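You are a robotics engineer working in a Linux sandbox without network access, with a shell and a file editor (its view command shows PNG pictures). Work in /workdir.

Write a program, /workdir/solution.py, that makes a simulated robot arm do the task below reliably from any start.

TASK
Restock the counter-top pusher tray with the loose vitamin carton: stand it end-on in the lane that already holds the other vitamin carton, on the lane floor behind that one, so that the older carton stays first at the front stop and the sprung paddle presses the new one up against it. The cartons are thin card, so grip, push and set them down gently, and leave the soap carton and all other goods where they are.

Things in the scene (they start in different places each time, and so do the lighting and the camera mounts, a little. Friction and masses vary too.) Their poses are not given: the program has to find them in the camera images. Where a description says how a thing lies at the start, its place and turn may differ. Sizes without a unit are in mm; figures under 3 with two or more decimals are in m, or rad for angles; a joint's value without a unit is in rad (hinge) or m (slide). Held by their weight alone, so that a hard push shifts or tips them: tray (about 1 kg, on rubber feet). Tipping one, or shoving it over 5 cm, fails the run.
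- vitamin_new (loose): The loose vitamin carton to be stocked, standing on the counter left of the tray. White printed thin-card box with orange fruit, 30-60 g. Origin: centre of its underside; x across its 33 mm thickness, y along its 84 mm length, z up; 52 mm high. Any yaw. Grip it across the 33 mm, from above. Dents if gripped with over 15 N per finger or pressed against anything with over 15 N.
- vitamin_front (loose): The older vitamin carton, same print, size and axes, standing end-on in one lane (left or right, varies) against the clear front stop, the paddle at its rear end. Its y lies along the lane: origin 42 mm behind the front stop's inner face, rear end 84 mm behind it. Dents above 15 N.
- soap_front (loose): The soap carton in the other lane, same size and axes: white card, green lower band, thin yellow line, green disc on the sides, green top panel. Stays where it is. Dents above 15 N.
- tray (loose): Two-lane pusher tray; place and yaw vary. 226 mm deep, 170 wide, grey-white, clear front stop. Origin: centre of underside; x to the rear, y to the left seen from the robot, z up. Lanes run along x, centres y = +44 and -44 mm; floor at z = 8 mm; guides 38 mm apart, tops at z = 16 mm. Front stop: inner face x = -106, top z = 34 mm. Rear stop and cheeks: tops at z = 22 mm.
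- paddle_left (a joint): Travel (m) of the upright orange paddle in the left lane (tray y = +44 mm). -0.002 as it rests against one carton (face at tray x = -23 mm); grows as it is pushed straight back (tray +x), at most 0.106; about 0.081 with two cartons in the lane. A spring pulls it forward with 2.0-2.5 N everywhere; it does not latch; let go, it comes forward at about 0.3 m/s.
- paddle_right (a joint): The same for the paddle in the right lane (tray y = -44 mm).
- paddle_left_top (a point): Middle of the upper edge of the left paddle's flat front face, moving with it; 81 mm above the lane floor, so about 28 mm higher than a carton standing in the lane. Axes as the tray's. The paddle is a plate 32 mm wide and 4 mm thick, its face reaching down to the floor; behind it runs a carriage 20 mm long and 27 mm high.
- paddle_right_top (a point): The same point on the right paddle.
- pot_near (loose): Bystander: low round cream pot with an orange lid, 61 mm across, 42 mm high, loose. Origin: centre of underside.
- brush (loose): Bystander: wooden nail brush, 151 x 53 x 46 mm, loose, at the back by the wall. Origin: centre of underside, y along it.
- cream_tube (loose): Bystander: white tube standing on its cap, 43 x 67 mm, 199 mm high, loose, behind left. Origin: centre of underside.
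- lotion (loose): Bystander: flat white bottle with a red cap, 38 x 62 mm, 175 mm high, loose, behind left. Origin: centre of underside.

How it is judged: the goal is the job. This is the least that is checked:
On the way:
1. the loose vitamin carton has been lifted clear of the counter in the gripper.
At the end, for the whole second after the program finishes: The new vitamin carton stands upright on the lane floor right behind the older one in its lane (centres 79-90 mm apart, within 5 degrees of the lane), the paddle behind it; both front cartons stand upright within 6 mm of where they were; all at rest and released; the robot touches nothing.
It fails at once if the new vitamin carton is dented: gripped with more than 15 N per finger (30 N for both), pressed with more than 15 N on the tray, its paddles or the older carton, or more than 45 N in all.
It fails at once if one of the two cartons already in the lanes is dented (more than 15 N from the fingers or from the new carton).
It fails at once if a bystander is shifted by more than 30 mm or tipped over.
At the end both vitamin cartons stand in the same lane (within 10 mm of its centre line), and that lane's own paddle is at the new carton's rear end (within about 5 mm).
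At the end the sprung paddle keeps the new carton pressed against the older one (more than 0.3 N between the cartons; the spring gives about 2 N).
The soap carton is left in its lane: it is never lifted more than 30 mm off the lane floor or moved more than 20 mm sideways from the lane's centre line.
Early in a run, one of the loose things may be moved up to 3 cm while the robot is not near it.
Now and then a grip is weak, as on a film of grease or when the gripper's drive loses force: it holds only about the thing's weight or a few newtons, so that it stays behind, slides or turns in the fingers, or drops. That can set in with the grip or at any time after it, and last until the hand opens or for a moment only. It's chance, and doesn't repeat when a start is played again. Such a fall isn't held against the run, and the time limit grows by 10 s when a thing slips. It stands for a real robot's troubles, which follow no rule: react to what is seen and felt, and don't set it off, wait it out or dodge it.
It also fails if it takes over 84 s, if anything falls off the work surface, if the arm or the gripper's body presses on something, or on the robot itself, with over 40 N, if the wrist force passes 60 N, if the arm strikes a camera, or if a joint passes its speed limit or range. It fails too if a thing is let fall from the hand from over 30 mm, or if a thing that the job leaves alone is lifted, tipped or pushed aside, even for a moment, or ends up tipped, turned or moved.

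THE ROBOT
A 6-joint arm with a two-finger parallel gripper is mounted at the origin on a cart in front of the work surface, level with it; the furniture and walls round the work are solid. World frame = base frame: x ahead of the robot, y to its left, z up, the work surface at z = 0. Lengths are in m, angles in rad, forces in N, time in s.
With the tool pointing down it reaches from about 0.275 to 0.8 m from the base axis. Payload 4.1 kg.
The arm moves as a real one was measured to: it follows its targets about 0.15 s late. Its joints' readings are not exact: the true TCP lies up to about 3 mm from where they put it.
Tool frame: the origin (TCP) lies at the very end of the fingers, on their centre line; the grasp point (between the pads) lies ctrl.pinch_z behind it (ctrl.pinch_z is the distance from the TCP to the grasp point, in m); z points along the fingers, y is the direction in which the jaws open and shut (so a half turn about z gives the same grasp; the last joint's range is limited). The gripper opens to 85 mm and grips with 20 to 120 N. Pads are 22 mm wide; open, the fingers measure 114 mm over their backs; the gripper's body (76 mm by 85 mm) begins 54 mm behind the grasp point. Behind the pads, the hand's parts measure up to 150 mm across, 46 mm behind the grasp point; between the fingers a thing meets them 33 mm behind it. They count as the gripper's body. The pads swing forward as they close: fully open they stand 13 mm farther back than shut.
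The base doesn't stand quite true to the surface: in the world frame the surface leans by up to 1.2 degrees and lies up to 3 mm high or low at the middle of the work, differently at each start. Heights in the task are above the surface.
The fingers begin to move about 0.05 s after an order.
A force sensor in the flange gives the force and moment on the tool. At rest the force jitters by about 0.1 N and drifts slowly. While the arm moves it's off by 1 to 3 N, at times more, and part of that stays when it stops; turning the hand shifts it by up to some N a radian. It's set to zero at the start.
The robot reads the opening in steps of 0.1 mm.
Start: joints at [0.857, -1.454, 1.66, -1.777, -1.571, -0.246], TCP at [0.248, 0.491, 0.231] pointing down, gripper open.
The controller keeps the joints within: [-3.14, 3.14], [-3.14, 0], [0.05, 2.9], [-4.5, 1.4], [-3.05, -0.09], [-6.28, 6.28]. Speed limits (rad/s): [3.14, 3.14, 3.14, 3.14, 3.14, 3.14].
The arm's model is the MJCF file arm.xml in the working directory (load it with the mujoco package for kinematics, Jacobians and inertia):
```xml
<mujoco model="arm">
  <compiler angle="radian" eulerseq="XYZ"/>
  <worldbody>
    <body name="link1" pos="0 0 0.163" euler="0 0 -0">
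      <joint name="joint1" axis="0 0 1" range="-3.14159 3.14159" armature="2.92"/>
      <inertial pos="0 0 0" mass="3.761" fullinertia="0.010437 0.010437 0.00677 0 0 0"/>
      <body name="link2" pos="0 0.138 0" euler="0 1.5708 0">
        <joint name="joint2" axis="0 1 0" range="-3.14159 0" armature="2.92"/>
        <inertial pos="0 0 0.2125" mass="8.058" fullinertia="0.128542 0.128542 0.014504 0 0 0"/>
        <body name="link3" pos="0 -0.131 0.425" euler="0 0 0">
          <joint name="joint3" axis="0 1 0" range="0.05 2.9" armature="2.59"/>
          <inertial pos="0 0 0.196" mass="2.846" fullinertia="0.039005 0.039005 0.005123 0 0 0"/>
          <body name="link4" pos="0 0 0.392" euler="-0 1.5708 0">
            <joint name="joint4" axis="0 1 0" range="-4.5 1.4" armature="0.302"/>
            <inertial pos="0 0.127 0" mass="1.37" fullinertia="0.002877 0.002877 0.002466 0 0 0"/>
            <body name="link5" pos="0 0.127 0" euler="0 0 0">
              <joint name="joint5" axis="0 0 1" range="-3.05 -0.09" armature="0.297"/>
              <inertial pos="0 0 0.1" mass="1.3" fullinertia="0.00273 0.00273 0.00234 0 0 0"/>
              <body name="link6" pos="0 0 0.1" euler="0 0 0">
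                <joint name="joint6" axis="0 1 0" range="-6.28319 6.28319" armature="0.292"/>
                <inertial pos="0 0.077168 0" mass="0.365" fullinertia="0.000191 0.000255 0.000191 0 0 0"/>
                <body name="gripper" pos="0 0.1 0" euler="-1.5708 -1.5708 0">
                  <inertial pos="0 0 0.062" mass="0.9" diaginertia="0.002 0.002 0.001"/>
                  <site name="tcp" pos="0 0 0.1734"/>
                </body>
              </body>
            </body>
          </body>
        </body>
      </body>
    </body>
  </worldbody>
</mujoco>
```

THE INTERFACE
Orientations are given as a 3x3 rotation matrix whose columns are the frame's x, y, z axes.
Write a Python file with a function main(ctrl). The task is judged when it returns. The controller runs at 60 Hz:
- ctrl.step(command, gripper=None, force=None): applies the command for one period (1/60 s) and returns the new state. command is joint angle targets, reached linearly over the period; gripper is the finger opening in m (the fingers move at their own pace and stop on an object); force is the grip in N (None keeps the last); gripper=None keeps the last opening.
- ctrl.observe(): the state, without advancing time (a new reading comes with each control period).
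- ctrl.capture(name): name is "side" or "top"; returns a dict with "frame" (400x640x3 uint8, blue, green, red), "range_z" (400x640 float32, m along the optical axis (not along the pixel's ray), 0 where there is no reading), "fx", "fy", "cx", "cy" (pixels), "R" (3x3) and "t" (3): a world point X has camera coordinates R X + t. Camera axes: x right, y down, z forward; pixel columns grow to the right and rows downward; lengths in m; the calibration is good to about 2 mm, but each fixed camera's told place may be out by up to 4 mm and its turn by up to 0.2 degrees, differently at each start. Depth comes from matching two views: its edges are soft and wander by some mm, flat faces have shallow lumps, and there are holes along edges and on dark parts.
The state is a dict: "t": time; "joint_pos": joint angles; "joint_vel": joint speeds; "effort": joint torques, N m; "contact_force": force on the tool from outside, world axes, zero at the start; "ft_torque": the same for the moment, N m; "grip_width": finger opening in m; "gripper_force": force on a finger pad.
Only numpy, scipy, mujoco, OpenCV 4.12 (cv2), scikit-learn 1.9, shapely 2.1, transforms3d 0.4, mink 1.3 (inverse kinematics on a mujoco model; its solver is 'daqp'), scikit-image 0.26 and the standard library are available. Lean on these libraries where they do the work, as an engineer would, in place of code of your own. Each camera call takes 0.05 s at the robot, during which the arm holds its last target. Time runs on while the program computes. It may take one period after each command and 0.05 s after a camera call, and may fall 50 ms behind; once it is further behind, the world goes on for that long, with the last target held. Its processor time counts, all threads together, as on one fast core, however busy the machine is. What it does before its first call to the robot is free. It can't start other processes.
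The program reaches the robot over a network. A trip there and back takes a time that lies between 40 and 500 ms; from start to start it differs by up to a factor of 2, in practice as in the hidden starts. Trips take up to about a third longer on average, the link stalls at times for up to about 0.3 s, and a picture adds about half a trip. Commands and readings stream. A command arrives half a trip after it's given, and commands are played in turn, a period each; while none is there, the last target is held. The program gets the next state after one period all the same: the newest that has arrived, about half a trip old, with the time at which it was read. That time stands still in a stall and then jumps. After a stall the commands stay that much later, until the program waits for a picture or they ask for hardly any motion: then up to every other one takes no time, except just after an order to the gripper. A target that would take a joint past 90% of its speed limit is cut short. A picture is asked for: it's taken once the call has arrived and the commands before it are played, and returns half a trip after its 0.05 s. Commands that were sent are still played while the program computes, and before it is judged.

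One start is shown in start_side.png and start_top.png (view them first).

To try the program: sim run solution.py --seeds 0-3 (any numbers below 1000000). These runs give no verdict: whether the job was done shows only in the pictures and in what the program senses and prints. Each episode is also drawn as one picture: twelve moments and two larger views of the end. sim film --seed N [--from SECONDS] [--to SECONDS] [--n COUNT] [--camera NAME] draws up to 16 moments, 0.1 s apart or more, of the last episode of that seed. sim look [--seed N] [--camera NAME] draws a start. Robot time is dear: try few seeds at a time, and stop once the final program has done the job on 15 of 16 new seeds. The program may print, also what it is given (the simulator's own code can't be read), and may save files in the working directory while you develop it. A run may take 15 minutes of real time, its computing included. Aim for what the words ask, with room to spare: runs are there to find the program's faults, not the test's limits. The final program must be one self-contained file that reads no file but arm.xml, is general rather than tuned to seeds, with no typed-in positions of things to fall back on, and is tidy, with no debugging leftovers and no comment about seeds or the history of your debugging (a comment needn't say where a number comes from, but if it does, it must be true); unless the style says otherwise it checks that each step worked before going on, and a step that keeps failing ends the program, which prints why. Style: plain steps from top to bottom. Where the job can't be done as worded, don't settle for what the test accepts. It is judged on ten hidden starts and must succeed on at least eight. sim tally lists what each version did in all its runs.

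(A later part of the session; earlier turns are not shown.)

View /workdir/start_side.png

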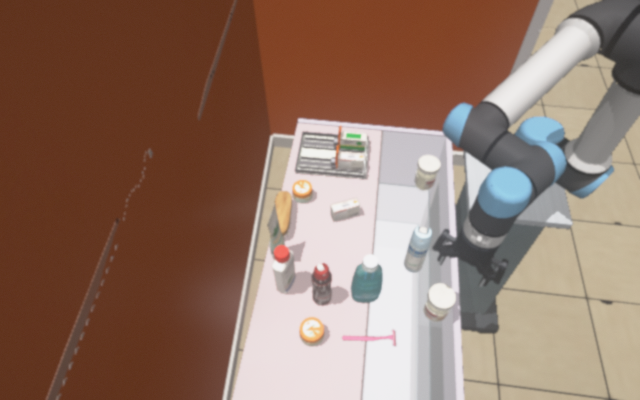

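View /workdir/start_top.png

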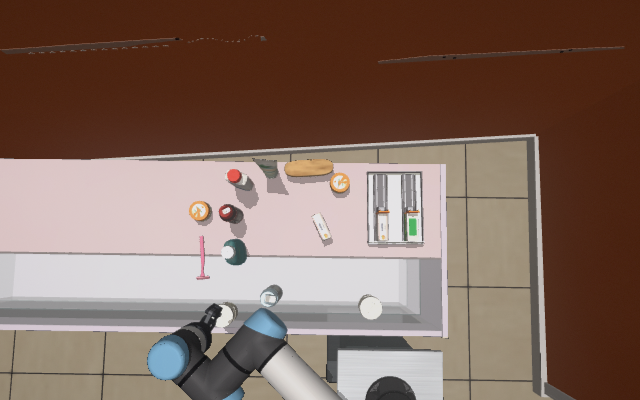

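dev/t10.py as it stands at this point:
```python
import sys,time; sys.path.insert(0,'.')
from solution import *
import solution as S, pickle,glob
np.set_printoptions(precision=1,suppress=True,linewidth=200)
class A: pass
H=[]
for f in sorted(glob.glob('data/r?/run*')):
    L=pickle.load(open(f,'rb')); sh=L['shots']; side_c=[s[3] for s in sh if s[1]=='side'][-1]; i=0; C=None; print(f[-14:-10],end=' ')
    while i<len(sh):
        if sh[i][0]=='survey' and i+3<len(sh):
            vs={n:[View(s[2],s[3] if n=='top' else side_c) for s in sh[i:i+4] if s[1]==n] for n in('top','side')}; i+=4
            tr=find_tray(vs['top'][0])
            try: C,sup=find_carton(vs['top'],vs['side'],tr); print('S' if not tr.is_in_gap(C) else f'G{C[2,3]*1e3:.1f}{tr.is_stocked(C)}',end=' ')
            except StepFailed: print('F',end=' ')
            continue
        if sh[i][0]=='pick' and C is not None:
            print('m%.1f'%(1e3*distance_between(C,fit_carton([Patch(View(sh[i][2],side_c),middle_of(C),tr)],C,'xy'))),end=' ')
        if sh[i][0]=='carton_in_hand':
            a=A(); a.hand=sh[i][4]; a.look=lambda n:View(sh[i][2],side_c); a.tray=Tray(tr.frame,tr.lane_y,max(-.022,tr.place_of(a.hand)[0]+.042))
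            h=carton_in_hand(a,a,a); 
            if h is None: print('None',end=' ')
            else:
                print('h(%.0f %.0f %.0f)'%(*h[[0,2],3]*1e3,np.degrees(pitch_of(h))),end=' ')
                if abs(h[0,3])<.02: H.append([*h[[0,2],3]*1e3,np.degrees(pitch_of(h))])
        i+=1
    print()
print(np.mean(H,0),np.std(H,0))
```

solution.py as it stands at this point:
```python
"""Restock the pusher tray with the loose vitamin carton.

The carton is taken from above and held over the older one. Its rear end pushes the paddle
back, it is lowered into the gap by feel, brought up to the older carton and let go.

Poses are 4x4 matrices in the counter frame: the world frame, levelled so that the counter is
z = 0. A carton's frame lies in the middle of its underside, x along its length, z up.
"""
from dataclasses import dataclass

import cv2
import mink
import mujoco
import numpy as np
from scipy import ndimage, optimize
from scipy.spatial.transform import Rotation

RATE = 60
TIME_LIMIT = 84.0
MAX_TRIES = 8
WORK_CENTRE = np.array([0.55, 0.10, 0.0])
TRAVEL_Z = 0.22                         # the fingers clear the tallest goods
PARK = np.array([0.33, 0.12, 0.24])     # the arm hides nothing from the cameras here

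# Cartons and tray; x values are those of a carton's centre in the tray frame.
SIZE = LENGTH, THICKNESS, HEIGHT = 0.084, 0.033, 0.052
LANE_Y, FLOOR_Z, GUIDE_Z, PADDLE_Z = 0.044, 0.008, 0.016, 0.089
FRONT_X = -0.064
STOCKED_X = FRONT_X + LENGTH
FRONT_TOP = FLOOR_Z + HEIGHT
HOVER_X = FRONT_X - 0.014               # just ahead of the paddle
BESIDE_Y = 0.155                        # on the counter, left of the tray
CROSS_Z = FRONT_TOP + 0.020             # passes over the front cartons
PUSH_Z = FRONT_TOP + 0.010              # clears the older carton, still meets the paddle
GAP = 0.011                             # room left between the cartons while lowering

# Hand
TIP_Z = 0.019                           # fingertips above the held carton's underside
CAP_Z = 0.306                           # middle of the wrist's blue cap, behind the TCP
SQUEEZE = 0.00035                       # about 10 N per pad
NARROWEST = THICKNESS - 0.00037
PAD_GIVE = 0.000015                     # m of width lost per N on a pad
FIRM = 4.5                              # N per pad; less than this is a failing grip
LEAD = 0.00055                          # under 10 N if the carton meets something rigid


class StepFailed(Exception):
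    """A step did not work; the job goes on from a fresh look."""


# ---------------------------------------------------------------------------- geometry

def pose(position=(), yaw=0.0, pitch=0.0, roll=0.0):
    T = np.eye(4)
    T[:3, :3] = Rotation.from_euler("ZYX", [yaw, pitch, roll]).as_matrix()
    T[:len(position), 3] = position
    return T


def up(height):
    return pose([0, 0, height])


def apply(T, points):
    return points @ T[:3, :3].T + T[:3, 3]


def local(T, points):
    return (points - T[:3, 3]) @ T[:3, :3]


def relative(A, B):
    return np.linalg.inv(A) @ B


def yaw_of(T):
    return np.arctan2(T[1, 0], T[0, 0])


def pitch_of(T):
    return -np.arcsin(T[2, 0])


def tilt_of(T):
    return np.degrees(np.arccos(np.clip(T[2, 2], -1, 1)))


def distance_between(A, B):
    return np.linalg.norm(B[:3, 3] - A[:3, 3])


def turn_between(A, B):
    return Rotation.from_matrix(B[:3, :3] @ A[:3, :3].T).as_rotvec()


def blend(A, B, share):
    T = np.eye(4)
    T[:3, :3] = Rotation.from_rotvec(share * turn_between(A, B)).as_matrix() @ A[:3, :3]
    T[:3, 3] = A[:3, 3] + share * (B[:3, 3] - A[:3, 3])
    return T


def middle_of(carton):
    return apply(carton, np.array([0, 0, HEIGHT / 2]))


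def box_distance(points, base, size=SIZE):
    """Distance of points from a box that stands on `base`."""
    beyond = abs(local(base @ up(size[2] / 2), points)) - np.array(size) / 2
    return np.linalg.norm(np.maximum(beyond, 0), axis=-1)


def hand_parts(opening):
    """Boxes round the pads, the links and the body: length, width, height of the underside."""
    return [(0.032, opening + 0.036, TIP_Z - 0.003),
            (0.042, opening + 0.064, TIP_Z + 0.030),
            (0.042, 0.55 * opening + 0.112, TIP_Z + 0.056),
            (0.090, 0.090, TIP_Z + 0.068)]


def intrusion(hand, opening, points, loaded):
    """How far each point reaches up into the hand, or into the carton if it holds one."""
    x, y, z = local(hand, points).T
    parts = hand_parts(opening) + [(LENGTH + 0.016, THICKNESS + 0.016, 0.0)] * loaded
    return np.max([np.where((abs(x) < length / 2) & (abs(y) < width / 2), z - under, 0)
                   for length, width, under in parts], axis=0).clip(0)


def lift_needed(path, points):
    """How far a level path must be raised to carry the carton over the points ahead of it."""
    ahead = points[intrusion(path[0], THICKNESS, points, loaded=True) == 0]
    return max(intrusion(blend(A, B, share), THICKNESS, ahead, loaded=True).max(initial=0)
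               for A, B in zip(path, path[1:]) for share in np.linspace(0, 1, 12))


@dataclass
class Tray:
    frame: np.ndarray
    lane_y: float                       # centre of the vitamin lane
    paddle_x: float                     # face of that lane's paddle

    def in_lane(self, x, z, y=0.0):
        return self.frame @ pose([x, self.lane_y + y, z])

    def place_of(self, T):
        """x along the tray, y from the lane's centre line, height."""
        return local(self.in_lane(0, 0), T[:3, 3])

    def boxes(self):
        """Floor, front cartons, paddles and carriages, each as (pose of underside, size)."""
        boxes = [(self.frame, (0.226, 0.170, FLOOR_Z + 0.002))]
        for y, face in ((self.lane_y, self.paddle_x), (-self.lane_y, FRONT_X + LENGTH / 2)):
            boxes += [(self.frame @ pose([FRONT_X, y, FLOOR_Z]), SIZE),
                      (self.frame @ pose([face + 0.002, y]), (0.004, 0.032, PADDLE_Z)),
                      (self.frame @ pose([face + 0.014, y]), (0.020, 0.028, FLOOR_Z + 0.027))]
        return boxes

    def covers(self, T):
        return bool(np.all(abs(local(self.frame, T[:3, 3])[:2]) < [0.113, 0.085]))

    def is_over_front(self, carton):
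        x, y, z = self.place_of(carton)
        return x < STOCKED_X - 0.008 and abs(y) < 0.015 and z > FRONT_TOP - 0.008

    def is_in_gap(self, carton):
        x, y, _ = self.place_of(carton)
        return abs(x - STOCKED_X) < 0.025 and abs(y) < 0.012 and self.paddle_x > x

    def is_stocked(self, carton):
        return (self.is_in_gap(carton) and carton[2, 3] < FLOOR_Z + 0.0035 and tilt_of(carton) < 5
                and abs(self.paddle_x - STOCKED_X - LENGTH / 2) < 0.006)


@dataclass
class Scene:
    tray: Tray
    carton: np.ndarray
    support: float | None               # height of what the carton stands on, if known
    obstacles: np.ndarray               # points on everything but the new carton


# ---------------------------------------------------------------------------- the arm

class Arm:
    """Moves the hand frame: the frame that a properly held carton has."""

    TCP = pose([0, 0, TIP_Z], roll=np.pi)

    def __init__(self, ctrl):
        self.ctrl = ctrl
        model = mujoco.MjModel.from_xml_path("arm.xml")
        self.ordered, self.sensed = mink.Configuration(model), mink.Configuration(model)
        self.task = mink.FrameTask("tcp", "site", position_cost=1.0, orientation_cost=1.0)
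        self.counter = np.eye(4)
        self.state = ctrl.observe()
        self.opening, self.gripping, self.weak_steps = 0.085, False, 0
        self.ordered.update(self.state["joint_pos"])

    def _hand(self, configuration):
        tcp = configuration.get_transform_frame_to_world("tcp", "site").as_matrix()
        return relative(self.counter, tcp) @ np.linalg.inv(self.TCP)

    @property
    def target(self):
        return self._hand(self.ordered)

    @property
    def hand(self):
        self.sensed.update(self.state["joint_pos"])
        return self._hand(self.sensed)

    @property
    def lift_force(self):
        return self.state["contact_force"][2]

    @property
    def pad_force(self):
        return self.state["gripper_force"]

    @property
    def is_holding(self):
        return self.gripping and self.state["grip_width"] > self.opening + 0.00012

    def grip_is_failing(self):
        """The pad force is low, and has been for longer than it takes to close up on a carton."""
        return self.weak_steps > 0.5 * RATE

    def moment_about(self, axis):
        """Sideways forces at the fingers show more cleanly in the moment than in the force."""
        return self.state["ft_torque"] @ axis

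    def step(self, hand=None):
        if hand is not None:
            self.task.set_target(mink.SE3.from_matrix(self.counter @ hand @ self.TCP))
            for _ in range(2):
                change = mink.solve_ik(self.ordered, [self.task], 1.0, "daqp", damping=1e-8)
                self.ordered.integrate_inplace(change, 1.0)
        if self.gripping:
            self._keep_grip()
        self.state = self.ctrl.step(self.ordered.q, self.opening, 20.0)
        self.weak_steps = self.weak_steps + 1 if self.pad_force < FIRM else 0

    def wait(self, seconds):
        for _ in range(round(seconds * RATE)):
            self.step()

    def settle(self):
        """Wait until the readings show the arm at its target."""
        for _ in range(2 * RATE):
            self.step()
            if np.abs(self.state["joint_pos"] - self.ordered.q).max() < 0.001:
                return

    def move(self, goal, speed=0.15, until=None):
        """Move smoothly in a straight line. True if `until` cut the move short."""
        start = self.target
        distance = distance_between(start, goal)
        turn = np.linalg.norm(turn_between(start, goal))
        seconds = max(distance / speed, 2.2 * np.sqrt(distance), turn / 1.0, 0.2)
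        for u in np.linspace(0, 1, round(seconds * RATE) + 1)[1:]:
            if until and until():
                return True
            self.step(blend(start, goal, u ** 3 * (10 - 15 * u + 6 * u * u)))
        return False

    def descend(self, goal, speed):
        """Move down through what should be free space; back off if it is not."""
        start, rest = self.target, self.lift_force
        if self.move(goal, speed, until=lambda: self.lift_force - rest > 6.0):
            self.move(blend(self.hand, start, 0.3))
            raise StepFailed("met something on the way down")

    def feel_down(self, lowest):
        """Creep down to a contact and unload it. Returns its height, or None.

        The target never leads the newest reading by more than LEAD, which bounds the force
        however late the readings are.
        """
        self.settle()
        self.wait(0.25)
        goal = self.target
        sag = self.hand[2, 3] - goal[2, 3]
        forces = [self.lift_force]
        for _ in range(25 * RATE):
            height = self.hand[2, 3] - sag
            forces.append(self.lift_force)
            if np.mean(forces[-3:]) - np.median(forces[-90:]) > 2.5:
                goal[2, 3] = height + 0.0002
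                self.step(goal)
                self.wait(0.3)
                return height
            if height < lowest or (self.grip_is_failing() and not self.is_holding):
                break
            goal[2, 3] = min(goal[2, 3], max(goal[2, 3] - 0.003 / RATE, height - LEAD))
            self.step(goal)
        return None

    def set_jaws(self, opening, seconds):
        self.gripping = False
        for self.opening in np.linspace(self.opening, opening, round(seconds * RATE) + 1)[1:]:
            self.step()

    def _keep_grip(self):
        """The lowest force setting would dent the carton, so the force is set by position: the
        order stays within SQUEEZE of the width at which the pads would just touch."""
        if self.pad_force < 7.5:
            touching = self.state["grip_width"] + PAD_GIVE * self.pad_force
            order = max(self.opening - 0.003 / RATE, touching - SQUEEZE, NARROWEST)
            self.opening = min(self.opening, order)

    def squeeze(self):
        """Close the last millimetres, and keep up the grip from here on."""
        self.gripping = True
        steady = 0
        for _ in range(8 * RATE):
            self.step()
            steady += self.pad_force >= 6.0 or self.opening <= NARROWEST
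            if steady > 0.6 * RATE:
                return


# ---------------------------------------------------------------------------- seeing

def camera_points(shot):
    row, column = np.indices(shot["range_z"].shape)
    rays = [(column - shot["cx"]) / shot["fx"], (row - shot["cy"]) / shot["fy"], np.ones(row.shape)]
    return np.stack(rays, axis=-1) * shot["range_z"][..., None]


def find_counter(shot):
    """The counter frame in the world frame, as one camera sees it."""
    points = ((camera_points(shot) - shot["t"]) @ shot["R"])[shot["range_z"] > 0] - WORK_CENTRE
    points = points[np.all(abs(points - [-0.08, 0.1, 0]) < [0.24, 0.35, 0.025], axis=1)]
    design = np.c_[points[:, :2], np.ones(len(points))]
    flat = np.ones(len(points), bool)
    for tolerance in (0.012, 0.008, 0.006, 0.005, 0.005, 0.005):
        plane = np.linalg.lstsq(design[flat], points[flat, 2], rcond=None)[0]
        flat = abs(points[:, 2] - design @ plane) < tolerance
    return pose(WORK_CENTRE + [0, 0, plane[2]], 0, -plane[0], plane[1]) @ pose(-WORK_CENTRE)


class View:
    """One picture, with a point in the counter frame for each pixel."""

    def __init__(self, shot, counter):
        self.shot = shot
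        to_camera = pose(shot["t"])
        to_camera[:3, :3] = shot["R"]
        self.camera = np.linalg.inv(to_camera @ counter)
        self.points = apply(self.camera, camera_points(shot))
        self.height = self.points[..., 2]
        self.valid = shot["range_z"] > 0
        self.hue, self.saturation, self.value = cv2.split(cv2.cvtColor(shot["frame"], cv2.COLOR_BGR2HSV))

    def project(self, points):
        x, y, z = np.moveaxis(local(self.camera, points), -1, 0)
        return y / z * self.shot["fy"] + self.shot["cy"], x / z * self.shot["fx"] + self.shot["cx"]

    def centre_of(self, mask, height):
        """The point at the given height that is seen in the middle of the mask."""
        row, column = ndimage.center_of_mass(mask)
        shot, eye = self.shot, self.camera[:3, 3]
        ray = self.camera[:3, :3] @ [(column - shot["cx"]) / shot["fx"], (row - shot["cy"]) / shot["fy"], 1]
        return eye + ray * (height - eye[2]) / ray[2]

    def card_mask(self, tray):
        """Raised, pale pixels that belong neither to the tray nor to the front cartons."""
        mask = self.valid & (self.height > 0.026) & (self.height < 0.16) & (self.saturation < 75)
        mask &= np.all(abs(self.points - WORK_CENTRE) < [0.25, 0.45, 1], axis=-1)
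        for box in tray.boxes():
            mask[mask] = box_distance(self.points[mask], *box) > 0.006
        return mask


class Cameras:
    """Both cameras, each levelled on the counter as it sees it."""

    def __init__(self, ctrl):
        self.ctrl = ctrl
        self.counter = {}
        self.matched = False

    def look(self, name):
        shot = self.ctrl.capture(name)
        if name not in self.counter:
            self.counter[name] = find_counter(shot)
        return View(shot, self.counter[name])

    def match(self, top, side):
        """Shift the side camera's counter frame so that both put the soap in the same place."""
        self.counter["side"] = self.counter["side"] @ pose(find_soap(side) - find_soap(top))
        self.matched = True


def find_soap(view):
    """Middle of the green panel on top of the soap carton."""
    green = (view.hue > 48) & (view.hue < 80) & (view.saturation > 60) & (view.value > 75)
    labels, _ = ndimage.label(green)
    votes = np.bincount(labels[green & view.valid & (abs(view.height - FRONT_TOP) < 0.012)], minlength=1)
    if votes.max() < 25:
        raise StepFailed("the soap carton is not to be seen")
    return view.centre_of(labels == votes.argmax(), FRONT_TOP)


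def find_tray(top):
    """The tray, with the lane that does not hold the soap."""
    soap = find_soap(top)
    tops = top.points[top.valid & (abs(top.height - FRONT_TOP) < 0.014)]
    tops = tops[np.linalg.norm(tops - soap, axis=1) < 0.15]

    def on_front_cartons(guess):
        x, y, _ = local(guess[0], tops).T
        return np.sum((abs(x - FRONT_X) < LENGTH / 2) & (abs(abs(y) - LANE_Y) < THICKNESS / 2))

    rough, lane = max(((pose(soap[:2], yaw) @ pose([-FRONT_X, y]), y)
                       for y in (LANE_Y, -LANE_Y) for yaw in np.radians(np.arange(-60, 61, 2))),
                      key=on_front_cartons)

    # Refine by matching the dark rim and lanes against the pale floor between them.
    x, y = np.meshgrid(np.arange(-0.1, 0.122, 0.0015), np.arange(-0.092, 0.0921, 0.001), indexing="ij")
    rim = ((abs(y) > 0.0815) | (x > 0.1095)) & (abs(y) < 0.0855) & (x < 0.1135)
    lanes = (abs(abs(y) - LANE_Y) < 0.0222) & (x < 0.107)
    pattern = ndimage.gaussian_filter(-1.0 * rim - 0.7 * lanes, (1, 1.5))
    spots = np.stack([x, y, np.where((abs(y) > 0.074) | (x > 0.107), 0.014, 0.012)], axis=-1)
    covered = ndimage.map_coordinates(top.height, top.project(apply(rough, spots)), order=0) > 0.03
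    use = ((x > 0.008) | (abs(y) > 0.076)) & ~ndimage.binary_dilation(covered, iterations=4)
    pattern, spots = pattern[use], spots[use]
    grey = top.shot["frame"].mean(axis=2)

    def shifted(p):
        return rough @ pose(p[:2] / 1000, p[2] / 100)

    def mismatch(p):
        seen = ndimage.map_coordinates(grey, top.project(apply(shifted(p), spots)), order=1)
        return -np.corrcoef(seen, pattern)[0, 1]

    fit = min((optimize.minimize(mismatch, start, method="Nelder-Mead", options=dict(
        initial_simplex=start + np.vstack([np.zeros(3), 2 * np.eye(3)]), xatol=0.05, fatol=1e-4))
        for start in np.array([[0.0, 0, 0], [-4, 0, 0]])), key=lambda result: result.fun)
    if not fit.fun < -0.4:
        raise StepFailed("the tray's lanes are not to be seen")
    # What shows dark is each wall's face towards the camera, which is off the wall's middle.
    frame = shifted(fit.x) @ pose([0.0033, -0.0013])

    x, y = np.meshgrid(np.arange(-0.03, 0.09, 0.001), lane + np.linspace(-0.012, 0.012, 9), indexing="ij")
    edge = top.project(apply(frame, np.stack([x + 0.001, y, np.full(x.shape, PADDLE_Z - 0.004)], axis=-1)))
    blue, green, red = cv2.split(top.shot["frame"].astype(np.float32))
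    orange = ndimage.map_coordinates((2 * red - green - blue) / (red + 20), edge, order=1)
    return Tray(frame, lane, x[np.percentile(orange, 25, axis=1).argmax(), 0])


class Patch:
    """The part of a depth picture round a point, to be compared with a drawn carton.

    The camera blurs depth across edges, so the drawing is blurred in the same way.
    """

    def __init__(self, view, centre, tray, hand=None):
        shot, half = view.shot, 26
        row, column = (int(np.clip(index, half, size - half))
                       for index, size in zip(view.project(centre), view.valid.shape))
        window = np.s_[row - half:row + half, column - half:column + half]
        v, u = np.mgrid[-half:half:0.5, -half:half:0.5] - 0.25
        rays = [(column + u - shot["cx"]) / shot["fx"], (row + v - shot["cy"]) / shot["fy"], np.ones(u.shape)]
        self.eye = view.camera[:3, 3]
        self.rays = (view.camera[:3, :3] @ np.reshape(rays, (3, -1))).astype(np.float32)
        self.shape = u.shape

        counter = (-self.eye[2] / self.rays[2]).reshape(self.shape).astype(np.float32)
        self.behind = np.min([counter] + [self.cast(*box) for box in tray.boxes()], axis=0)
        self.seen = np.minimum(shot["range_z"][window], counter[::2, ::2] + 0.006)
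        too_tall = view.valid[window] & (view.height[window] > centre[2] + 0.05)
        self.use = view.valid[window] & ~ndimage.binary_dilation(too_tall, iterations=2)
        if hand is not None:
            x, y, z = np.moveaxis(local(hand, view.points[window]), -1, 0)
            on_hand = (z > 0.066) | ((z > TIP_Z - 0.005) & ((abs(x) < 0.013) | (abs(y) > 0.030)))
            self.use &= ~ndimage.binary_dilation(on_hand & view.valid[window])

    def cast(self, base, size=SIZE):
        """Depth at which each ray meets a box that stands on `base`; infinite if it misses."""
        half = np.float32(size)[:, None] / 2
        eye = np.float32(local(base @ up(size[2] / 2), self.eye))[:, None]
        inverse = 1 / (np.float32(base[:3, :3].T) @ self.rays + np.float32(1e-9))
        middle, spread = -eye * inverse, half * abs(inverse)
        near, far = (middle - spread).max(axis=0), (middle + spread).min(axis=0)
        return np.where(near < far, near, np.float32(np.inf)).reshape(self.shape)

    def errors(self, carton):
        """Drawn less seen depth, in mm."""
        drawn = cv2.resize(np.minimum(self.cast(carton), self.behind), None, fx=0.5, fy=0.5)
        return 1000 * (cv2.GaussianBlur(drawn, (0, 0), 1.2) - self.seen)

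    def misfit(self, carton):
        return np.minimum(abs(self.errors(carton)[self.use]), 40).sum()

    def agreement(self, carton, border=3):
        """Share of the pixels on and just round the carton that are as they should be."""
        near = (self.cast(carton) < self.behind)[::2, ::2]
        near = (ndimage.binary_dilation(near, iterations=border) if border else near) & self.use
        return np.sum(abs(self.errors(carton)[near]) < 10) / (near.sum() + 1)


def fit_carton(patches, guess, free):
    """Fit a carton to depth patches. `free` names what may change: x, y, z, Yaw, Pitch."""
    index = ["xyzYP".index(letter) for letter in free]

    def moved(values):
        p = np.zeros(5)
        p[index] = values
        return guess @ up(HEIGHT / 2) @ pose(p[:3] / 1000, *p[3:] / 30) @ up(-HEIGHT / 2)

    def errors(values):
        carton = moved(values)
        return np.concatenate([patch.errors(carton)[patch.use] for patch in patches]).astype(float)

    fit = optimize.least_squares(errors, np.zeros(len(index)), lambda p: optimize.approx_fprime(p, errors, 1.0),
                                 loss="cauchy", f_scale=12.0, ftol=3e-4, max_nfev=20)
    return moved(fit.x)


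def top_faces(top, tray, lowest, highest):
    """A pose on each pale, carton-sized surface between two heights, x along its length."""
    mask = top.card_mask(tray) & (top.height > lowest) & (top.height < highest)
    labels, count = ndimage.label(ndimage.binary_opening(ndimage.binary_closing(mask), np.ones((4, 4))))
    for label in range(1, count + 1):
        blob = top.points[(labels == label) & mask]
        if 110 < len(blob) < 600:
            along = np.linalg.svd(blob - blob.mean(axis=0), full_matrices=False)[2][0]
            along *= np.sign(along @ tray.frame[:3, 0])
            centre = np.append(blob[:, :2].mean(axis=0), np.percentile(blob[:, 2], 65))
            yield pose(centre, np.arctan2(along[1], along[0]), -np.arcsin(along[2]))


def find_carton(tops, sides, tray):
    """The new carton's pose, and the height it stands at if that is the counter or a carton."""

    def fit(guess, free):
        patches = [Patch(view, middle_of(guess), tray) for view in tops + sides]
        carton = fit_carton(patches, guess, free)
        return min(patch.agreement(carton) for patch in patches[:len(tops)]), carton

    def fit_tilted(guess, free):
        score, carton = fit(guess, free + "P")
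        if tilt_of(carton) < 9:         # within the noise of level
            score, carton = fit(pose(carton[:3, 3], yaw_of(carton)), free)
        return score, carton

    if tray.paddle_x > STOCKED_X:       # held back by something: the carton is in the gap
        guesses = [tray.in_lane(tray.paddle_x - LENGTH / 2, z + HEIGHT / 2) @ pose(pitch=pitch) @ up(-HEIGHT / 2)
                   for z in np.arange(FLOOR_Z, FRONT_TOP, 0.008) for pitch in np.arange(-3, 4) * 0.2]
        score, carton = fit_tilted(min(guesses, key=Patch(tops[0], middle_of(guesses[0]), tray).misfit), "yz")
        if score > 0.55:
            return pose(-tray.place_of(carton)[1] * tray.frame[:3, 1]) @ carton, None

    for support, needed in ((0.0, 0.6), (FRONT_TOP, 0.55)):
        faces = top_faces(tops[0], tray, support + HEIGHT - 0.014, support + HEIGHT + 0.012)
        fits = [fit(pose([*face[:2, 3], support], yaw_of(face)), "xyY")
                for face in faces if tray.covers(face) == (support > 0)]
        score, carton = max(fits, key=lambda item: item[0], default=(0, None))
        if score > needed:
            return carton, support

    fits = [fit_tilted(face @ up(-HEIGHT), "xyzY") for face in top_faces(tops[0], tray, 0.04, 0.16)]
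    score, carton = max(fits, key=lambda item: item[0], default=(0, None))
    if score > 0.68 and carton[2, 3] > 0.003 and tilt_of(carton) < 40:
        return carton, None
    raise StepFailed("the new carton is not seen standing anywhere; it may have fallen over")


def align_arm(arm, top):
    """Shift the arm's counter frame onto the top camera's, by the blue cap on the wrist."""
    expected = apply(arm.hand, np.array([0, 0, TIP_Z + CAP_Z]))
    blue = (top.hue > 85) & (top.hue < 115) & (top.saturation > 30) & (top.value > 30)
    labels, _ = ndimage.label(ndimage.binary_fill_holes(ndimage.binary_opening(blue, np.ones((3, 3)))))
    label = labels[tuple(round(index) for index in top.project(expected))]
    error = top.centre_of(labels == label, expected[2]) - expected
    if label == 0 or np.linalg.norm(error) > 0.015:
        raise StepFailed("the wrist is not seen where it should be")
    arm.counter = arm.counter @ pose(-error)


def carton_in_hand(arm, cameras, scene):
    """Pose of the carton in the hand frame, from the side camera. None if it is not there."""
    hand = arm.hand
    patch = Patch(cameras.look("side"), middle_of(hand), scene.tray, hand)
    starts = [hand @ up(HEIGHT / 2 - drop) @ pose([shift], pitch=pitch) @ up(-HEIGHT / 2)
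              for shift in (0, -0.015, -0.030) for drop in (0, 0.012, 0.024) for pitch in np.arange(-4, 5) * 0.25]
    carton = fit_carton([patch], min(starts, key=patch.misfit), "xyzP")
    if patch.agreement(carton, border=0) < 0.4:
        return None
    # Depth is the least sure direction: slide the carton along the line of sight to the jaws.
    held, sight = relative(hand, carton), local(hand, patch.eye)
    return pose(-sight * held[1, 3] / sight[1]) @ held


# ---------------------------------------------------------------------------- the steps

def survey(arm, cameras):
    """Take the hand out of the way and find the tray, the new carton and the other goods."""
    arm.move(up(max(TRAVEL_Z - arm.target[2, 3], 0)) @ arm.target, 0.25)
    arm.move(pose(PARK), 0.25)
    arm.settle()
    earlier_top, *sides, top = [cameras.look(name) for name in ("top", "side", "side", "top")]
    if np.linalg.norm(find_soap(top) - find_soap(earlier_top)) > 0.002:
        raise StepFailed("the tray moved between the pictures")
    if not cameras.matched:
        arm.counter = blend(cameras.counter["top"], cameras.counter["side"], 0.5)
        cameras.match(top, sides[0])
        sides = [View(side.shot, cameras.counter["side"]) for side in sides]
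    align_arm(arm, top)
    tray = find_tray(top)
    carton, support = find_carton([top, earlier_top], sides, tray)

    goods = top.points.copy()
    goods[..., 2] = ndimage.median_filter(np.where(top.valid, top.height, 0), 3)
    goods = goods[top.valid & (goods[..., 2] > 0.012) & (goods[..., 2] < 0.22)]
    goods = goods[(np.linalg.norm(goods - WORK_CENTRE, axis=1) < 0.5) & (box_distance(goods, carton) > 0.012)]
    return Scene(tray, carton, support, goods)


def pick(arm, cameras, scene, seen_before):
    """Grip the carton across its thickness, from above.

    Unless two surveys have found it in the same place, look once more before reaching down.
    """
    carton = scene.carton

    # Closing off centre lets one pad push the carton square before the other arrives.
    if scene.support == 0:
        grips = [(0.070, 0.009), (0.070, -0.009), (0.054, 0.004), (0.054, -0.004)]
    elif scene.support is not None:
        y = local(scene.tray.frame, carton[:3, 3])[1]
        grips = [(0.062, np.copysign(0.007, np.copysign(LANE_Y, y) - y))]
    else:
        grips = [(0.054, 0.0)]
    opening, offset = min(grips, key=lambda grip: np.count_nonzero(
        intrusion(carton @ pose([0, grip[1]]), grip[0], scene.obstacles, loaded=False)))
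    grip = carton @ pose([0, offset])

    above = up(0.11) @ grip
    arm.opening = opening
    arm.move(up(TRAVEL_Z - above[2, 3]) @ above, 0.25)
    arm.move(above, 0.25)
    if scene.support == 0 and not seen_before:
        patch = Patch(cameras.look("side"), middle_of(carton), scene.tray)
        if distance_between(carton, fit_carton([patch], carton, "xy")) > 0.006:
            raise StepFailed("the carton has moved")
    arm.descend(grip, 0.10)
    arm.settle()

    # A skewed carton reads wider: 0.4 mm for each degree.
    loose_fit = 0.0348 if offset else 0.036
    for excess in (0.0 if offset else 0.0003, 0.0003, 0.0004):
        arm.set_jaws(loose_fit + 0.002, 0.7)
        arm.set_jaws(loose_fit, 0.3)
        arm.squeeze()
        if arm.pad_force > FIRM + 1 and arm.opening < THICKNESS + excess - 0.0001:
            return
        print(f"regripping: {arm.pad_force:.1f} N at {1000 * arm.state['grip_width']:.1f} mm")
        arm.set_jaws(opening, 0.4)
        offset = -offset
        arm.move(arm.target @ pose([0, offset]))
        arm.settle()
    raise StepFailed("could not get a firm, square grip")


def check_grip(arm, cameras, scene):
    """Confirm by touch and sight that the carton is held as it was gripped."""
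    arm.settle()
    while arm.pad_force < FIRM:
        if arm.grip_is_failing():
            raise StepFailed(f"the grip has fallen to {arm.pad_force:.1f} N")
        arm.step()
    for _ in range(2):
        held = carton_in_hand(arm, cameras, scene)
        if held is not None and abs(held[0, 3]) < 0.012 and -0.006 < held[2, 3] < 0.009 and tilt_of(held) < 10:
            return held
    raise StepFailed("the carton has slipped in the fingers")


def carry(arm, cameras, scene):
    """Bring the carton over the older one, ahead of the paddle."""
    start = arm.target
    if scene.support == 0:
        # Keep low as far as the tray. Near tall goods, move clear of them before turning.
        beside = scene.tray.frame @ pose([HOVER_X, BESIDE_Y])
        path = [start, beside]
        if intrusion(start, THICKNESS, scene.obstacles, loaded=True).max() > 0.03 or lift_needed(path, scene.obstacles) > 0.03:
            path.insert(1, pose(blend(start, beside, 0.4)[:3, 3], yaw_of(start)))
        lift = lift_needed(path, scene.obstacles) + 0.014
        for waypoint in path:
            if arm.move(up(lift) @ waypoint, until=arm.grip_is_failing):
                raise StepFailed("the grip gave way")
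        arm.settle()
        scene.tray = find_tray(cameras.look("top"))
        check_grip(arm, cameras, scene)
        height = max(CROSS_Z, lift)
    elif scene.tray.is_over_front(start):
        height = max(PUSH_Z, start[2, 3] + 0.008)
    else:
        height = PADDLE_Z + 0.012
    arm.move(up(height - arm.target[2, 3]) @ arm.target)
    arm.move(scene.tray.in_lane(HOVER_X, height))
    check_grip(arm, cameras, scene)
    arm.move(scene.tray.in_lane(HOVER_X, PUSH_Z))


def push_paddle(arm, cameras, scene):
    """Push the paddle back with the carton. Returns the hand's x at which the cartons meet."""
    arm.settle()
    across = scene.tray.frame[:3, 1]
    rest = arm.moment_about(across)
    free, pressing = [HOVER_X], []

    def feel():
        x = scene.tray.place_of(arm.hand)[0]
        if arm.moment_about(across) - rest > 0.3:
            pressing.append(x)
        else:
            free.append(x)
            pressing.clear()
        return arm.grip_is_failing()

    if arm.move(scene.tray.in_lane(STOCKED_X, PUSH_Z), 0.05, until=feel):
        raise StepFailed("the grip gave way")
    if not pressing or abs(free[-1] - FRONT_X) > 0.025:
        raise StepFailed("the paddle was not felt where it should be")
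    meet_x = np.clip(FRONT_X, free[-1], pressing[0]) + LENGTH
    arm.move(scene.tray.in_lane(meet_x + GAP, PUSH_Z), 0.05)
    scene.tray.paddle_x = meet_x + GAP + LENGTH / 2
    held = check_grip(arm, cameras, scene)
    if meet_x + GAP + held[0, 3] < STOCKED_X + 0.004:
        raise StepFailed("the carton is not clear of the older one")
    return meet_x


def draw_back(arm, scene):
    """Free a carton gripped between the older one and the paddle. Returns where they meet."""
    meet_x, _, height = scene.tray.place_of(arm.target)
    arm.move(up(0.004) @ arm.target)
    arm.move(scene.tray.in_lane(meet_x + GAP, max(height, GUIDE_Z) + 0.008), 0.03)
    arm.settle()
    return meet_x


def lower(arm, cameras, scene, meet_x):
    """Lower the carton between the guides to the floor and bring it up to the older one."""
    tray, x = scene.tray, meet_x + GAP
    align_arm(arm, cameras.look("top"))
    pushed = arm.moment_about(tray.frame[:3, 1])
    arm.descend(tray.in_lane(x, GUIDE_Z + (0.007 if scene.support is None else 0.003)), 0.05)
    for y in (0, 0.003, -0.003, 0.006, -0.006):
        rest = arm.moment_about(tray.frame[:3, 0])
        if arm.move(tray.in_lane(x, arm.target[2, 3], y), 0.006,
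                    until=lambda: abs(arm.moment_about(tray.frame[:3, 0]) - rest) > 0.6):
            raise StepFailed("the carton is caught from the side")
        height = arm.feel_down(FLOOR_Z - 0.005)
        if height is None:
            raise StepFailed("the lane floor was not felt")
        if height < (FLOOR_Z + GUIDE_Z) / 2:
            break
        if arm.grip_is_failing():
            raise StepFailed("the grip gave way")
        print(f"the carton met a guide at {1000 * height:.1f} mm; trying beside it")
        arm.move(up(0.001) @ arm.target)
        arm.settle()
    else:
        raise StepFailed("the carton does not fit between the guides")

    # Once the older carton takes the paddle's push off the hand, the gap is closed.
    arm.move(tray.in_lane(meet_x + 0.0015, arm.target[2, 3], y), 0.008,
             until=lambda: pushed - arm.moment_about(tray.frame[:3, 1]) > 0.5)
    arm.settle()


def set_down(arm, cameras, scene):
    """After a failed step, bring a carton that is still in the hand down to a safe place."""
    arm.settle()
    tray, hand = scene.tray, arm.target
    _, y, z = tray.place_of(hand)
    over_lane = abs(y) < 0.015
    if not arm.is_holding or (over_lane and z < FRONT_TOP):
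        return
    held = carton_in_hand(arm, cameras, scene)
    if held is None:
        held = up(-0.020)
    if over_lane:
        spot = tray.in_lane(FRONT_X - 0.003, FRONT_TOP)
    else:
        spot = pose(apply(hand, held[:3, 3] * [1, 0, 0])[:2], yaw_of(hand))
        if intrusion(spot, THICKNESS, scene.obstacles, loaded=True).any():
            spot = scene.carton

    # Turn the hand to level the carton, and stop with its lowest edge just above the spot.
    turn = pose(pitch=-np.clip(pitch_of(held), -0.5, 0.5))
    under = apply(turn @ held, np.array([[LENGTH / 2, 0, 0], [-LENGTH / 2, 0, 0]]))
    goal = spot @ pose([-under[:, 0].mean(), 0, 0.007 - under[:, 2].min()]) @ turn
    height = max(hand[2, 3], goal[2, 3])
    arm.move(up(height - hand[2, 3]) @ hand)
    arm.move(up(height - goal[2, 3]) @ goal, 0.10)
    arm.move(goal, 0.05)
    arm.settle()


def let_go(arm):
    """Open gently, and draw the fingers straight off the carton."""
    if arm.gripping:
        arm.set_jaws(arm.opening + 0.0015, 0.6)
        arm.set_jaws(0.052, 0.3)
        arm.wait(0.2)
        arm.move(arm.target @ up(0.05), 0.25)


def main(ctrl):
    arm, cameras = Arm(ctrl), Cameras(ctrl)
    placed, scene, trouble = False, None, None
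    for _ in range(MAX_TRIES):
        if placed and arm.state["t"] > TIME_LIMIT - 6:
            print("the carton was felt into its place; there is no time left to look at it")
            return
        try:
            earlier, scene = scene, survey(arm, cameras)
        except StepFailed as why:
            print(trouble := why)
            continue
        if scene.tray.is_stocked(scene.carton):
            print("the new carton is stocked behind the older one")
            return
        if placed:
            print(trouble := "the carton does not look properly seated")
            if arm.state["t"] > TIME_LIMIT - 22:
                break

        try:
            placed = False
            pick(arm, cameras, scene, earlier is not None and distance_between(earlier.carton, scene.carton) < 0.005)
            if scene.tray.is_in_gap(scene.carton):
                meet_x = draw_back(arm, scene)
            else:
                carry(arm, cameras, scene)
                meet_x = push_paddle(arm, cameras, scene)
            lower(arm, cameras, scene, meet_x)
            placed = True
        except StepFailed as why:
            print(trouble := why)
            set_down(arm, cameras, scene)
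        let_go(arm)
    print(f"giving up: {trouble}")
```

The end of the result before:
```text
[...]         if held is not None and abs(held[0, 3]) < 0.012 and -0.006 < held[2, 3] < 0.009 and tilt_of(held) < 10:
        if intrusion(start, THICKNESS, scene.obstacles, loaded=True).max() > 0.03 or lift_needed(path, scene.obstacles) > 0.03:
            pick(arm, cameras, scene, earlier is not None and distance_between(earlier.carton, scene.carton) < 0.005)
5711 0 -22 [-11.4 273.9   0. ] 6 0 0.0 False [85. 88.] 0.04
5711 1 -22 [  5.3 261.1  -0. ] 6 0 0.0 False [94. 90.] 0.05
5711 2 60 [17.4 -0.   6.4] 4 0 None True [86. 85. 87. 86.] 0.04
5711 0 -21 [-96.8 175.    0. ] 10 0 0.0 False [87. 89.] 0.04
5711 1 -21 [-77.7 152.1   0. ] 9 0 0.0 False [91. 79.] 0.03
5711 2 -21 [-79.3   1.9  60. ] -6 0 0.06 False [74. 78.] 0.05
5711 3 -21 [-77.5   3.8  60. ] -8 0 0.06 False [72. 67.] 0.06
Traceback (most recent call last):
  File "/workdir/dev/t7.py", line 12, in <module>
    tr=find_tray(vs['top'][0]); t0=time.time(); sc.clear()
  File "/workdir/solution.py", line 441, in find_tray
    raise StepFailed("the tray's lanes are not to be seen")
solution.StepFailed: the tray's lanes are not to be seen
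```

```bash
cd /workdir; python - <<'E'
s=open('solution.py').read()
def rep(a,b):
    global s
    assert s.count(a)==1,a
    s=s.replace(a,b)
def between(a,b,new):
    global s
    i=s.index(a); j=s.index(b,i); s=s[:i]+new+s[j:]
between("def find_tray(","class Patch:",'''def match_tray(top, rough):
    """Refine a tray pose by its dark rim and lanes. Returns the correlation and the pose."""
    x, y = np.meshgrid(np.arange(-0.1, 0.122, 0.0015), np.arange(-0.092, 0.0921, 0.001), indexing="ij")
    rim = ((abs(y) > 0.0815) | (x > 0.1095)) & (abs(y) < 0.0855) & (x < 0.1135)
    lanes = (abs(abs(y) - LANE_Y) < 0.0222) & (x < 0.107)
    pattern = ndimage.gaussian_filter(-1.0 * rim - 0.7 * lanes, (1, 1.5))
    # What shows dark is each wall's face towards the camera, which is off the wall's middle.
    spots = np.stack([x - 0.0033, y + 0.0013, np.where((abs(y) > 0.074) | (x > 0.107), 0.014, 0.012)], axis=-1)
    covered = ndimage.map_coordinates(top.height, top.project(apply(rough, spots)), order=0) > 0.03
    use = ((x > 0.008) | (abs(y) > 0.076)) & ~ndimage.binary_dilation(covered, iterations=4)
    pattern, spots, grey = pattern[use], spots[use], top.shot["frame"].mean(axis=2)

    def shifted(p):
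        return rough @ pose(p[:2] / 1000, p[2] / 100)

    def mismatch(p):
        seen = ndimage.map_coordinates(grey, top.project(apply(shifted(p), spots)), order=1)
        return -np.corrcoef(seen, pattern)[0, 1]

    simplex = np.vstack([np.zeros(3), 2 * np.eye(3)])
    fit = optimize.minimize(mismatch, simplex[0], method="Nelder-Mead",
                            options=dict(initial_simplex=simplex, xatol=0.05, fatol=1e-4))
    return -fit.fun, shifted(fit.x)


def find_paddle(top, frame, lane_y):
    """Tray x of a paddle's face: where its orange top edge crosses the lane."""
    x, y = np.meshgrid(np.arange(-0.03, 0.09, 0.001), lane_y + np.linspace(-0.012, 0.012, 9), indexing="ij")
    edge = apply(frame, np.stack([x + 0.001, y, np.full(x.shape, PADDLE_Z - 0.004)], axis=-1))
    blue, green, red = cv2.split(top.shot["frame"].astype(np.float32))
    orange = ndimage.map_coordinates((2 * red - green - blue) / (red + 20), top.project(edge), order=1)
    return x[np.percentile(orange, 25, axis=1).argmax(), 0]


def find_tray(top):
    """The tray, with the lane that does not hold the soap."""
    soap = find_soap(top)
    raised = top.points[top.valid & (top.height > FRONT_TOP - 0.014) & (top.height < FRONT_TOP + 0.065)]
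    raised = raised[np.linalg.norm(raised - soap, axis=1) < 0.16]

    def on_front_cartons(frame):
        x, y, _ = local(frame, raised).T
        return np.sum((abs(x - FRONT_X) < LENGTH / 2) & (abs(abs(y) - LANE_Y) < THICKNESS / 2))

    matches = []
    for lane_y in (LANE_Y, -LANE_Y):
        frames = [pose(soap[:2], yaw) @ pose([-FRONT_X, lane_y]) for yaw in np.radians(np.arange(-60, 61, 2))]
        rough = max(frames, key=on_front_cartons)
        matches += [(*match_tray(top, rough @ pose([FRONT_X]) @ pose(yaw=turn) @ pose([-FRONT_X])), lane_y)
                    for turn in (-0.03, 0.03)]
    score, frame, lane_y = max(matches, key=lambda match: match[0])
    if not score > 0.45:
        raise StepFailed("the tray's lanes are not to be seen")
    return Tray(frame, lane_y, find_paddle(top, frame, lane_y))


''')
between("def pick(","def check_grip(",'''def choose_grip(scene, carton, side):
    """Jaw opening and sideways offset that keep the hand clearest, `side` being preferred.

    Closing off centre lets one pad push the carton square before the other arrives.
    """
    if scene.support is None:
        return 0.054, 0.0
    if scene.support > 0:               # on a front carton: push towards the middle of that one
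        y = local(scene.tray.frame, carton[:3, 3])[1]
        return 0.062, np.copysign(0.007, np.copysign(LANE_Y, y) - y)
    grips = [(0.070, 0.009 * side), (0.070, -0.009 * side), (0.054, 0.004 * side), (0.054, -0.004 * side)]
    return min(grips, key=lambda grip: np.count_nonzero(
        intrusion(carton @ pose([0, grip[1]]), grip[0], scene.obstacles, loaded=False)))


def pick(arm, cameras, scene, earlier):
    """Grip the carton across its thickness, from above."""
    carton = scene.carton
    arm.opening, offset = choose_grip(scene, carton, 1)
    grip = carton @ pose([0, offset])
    arm.move(up(TRAVEL_Z - grip[2, 3]) @ grip, 0.25)
    arm.move(up(0.11) @ grip, 0.25)

    # Unless two surveys have found it in the same place, look once more before reaching down.
    if scene.support == 0 and (earlier is None or distance_between(earlier.carton, carton) > 0.005):
        patch = Patch(cameras.look("side"), middle_of(carton), scene.tray)
        if distance_between(carton, fit_carton([patch], carton, "xy")) > 0.006:
            raise StepFailed("the carton has moved")
    arm.descend(grip, 0.10)

    # A skewed carton is wider between the pads, by 0.4 mm a degree.
    loose_fit = THICKNESS + (0.0018 if offset else 0.003)
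    for excess in (0.0 if offset else 0.0003, 0.0003, 0.0004):
        arm.settle()
        arm.set_jaws(loose_fit + 0.002, 0.7)
        arm.set_jaws(loose_fit, 0.3)
        arm.squeeze()
        if arm.pad_force > FIRM + 1 and arm.opening < THICKNESS + excess - 0.0001:
            return
        print(f"poor grip: {arm.pad_force:.1f} N at {1000 * arm.state['grip_width']:.1f} mm")
        opening, offset = choose_grip(scene, arm.target, -np.sign(offset))
        arm.set_jaws(opening, 0.4)
        arm.wait(0.2)
        arm.move(arm.target @ pose([0, offset]))
    raise StepFailed("could not get a firm, square grip")


''')
rep("pick(arm, cameras, scene, earlier is not None and distance_between(earlier.carton, scene.carton) < 0.005)","pick(arm, cameras, scene, earlier)")
rep('''        if intrusion(start, THICKNESS, scene.obstacles, loaded=True).max() > 0.03 or lift_needed(path, scene.obstacles) > 0.03:
''','''        crowding = intrusion(start, THICKNESS, scene.obstacles, loaded=True).max()
        if max(crowding, lift_needed(path, scene.obstacles)) > 0.03:
''')
rep('''        if held is not None and abs(held[0, 3]) < 0.012 and -0.006 < held[2, 3] < 0.009 and tilt_of(held) < 10:
''','''        if held is None:
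            continue
        if abs(held[0, 3]) < 0.012 and -0.006 < held[2, 3] < 0.009 and tilt_of(held) < 10:
''')
rep('''    starts = [hand @ up(HEIGHT / 2 - drop) @ pose([shift], pitch=pitch) @ up(-HEIGHT / 2)
              for shift in (0, -0.015, -0.030) for drop in (0, 0.012, 0.024) for pitch in np.arange(-4, 5) * 0.25]
''','''    starts = [pitched(hand @ pose([x, 0, z]), pitch) for pitch in np.arange(-4, 5) * 0.25
              for x in (0, -0.015, -0.030) for z in (0, -0.012, -0.024)]
''')
rep("[tray.in_lane(tray.paddle_x - LENGTH / 2, z + HEIGHT / 2) @ pose(pitch=pitch) @ up(-HEIGHT / 2)","[pitched(tray.in_lane(tray.paddle_x - LENGTH / 2, z), pitch)")
rep('''def box_distance(''','''def pitched(carton, pitch):
    """The carton turned about its middle, as it would turn between the pads."""
    return carton @ up(HEIGHT / 2) @ pose(pitch=pitch) @ up(-HEIGHT / 2)


def box_distance(''')
rep('''np.zeros(len(index)), lambda p: optimize.approx_fprime(p, errors, 1.0),
''','''np.zeros(len(index)),
                                 jac=lambda p: optimize.approx_fprime(p, errors, 1.0),
''')
rep("turn / 1.0, 0.2)","turn / TURN_SPEED, 0.2)")
rep("MAX_TRIES = 8\n","MAX_TRIES = 8\nTURN_SPEED = 1.0                        # rad/s, on average over a move\n")
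rep("WORK_CENTRE = np.array([0.55, 0.10, 0.0])","WORK_CENTRE = np.array([0.55, 0.10, 0.0])   # middle of the region that is searched")
rep("NARROWEST = THICKNESS - 0.00037","NARROWEST = THICKNESS - 0.00037         # the jaws are never ordered closer than this")
open('solution.py','w').write(s)
E
cat > dev/t12.py <<'E'
import sys,time; sys.path.insert(0,'.')
from solution import *
import solution as S, pickle,glob
mt=S.match_tray; sc=[]
def m2(*a): r=mt(*a); sc.append(r[0]); return r
S.match_tray=m2
for f in sorted(glob.glob('data/r?/run*')):
    L=pickle.load(open(f,'rb')); out=[]; T0=[e[2] for e in L['ev'] if e[0]=='survey'][0]['tray'] if any(e[0]=='survey' for e in L['ev']) else None
    sh=[s for s in L['shots'] if s[1]=='top' and s[0] in('survey','carry')]
    for s in sh[::2]+[s for s in sh if s[0]=='carry'][:1]:
        sc.clear(); t0=time.time(); tr=find_tray(View(s[2],s[3])); dt=time.time()-t0
        if not out: F=tr.frame
        d=relative(F,tr.frame); k=int(tr.lane_y<0)*2
        out.append('%.2f/%.2f(%.1f,%.1f)%s'%(max(sc[k:k+2]),max(sc[2-k:4-k]),d[1,3]*1e3,np.degrees(yaw_of(d)),'' if tr.lane_y==T0['lane_y'] else 'WRONG'))
    print(f[-14:-10],*out,round(dt,2))
E
python dev/t12.py
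```

```text
5576 0.74/0.34(0.0,0.0) 0.74/0.33(-0.1,0.0) 0.74/0.32(-0.2,0.1) 0.76/0.32(0.1,0.1) 0.74/0.32(-0.2,0.1) 0.15
5592 0.76/0.38(0.0,0.0) 0.77/0.33(0.1,0.0) 0.76/0.32(0.1,0.0) 0.78/0.34(0.1,-0.1) 0.76/0.32(0.1,0.0) 0.17
5652 0.63/0.24(-0.0,0.0) 0.63/0.20(-0.2,-0.1) 0.64/0.27(0.2,-0.1) 0.61/0.22(-0.3,0.1) 0.64/0.27(0.2,-0.1) 0.2
5668 0.86/0.39(0.0,0.0) 0.86/0.37(0.0,-0.1) 0.86/0.38(-0.1,0.1) 0.87/0.40(0.1,0.0) 0.86/0.38(-0.1,0.1) 0.24
5735 0.77/0.35(0.0,0.0) 0.76/0.34(0.1,-0.0) 0.77/0.35(-0.0,0.1) 0.78/0.34(0.7,0.1) 0.77/0.35(-0.0,0.1) 0.15
5740 0.67/0.21(0.0,0.0) 0.68/0.21(-0.0,-0.0) 0.70/0.21(-0.3,0.2) 0.66/0.19(-0.1,0.0) 0.70/0.21(-0.3,0.2) 0.22
5803 0.84/0.33(0.0,0.0) 0.83/0.29(0.0,-0.0) 0.83/0.33(0.0,-0.0) 0.87/0.32(0.1,-0.0) 0.83/0.33(0.0,-0.0) 0.21
5863 0.77/0.26(0.0,0.0) 0.77/0.28(-0.0,-0.0) 0.76/0.25(-0.1,0.1) 0.81/0.26(0.1,0.0) 0.76/0.25(-0.1,0.1) 0.17
5880 0.86/0.41(0.0,0.0) 0.86/0.42(0.1,-0.0) 0.86/0.43(-0.0,0.1) 0.87/0.44(0.1,0.0) 0.87/0.44(0.1,0.0) 0.87/0.42(0.1,0.0) 0.86/0.43(-0.0,0.1) 0.15
5894 0.70/0.14(0.0,-0.0) 0.70/0.12(-0.0,0.1) 0.68/0.11(-0.1,0.1) 0.75/0.13(0.0,0.1) 0.68/0.11(-0.1,0.1) 0.17
5896 0.75/0.17(-0.0,0.0) 0.76/0.21(0.0,-0.1) 0.74/0.18(0.1,-0.0) 0.78/0.20(0.0,-0.1) 0.74/0.18(0.1,-0.0) 0.16
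5942 0.84/0.32(-0.0,0.0) 0.84/0.31(0.0,-0.1) 0.83/0.31(-0.0,0.1) 0.85/0.31(0.0,-0.1) 0.83/0.31(-0.0,0.1) 0.21
5745 0.81/0.33(0.0,-0.0) 0.18
5779 0.82/0.31(0.0,0.0) 0.82/0.32(-0.0,0.0) 0.82/0.31(0.0,0.0) 0.84/0.32(0.1,0.0) 0.82/0.31(0.0,0.0) 0.19
5816 0.84/0.37(0.0,-0.0) 0.84/0.40(0.0,-0.0) 0.19
5849 0.84/0.32(-0.0,-0.0) 0.84/0.33(-0.0,0.0) 0.83/0.33(-0.1,0.1) 0.85/0.32(-0.0,0.1) 0.83/0.33(-0.1,0.1) 0.19
5872 0.83/0.32(0.0,-0.0) 0.83/0.31(0.0,-0.0) 0.83/0.32(-0.0,-0.0) 0.83/0.33(-0.0,0.0) 0.83/0.32(-0.0,-0.0) 0.18
5877 0.62/0.08(0.0,0.0) 0.63/0.06(0.0,-0.0) 0.62/0.06(-0.0,-0.0) 0.63/0.07(-0.2,0.1) 0.70/0.07(0.1,0.0) 0.63/0.07(-0.2,0.1) 0.19
5898 0.73/0.26(0.0,0.0) 0.74/0.25(0.0,-0.1) 0.74/0.26(-0.2,0.1) 0.74/0.25(-0.0,-0.1) 0.76/0.26(0.1,-0.2) 0.74/0.26(-0.2,0.1) 0.16
5928 0.79/0.35(0.0,-0.0) 0.79/0.33(-0.1,0.1) 0.79/0.34(-0.1,0.1) 0.79/0.35(-0.1,0.0) 0.79/0.32(-0.0,0.0) 0.79/0.34(-0.1,0.1) 0.18
5711 0.80/0.21(0.0,-0.0) 0.81/0.26(0.0,0.0) 0.78/0.27(-0.1,0.1) 0.84/0.27(0.0,0.0) 0.78/0.27(-0.1,0.1) 0.18
5711 0.70/0.24(0.0,-0.0) 0.70/0.25(-0.1,-0.0) 0.71/0.24(-0.1,0.1) 0.66/0.25(-0.2,0.2) 0.67/0.25(-0.3,0.3) 0.66/0.25(-0.3,0.3) 0.66/0.27(-0.2,0.2) 0.71/0.24(-0.1,0.1) 0.2
5744 0.81/0.39(0.0,0.0) 0.81/0.35(0.0,-0.0) 0.80/0.38(-0.2,0.2) 0.83/0.34(0.1,0.1) 0.80/0.38(-0.2,0.2) 0.18
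5750 0.59/0.32(0.0,-0.0) 0.58/0.33(-0.1,-0.1) 0.60/0.25(-0.1,0.0) 0.56/0.32(0.2,-0.3) 0.61/0.32(0.2,0.0) 0.60/0.25(-0.1,0.0) 0.23
5779 0.82/0.32(-0.0,0.0) 0.82/0.33(0.0,-0.0) 0.82/0.31(0.0,-0.0) 0.82/0.32(-0.0,-0.0) 0.84/0.34(0.1,-0.0) 0.82/0.31(0.0,-0.0) 0.2
5835 0.56/0.06(0.0,0.0) 0.56/0.09(-0.0,-0.0) 0.62/0.05(0.1,-0.1) 0.56/0.08(-0.0,0.1) 0.57/0.08(0.0,-0.0) 0.56/0.07(-0.0,0.0) 0.62/0.05(0.1,-0.1) 0.17
5849 0.83/0.32(0.0,-0.0) 0.84/0.33(0.0,0.0) 0.83/0.30(-0.0,0.0) 0.85/0.32(0.1,0.6) 0.83/0.30(-0.0,0.0) 0.17
5711 0.80/0.21(0.0,-0.0) 0.81/0.21(-0.0,0.0) 0.79/0.22(-0.1,0.1) 0.80/0.23(0.0,0.1) 0.79/0.22(-0.1,0.1) 0.18
5817 0.84/0.38(0.0,0.0) 0.84/0.38(-0.0,0.0) 0.84/0.37(0.0,0.0) 0.85/0.38(-0.2,0.2) 0.85/0.40(0.0,0.0) 0.85/0.38(-0.2,0.2) 0.17
5835 0.56/0.06(0.0,0.0) 0.57/0.06(-0.1,0.1) 0.62/0.06(0.2,-0.1) 0.57/0.09(0.0,0.1) 0.62/0.06(0.2,-0.1) 0.19
```

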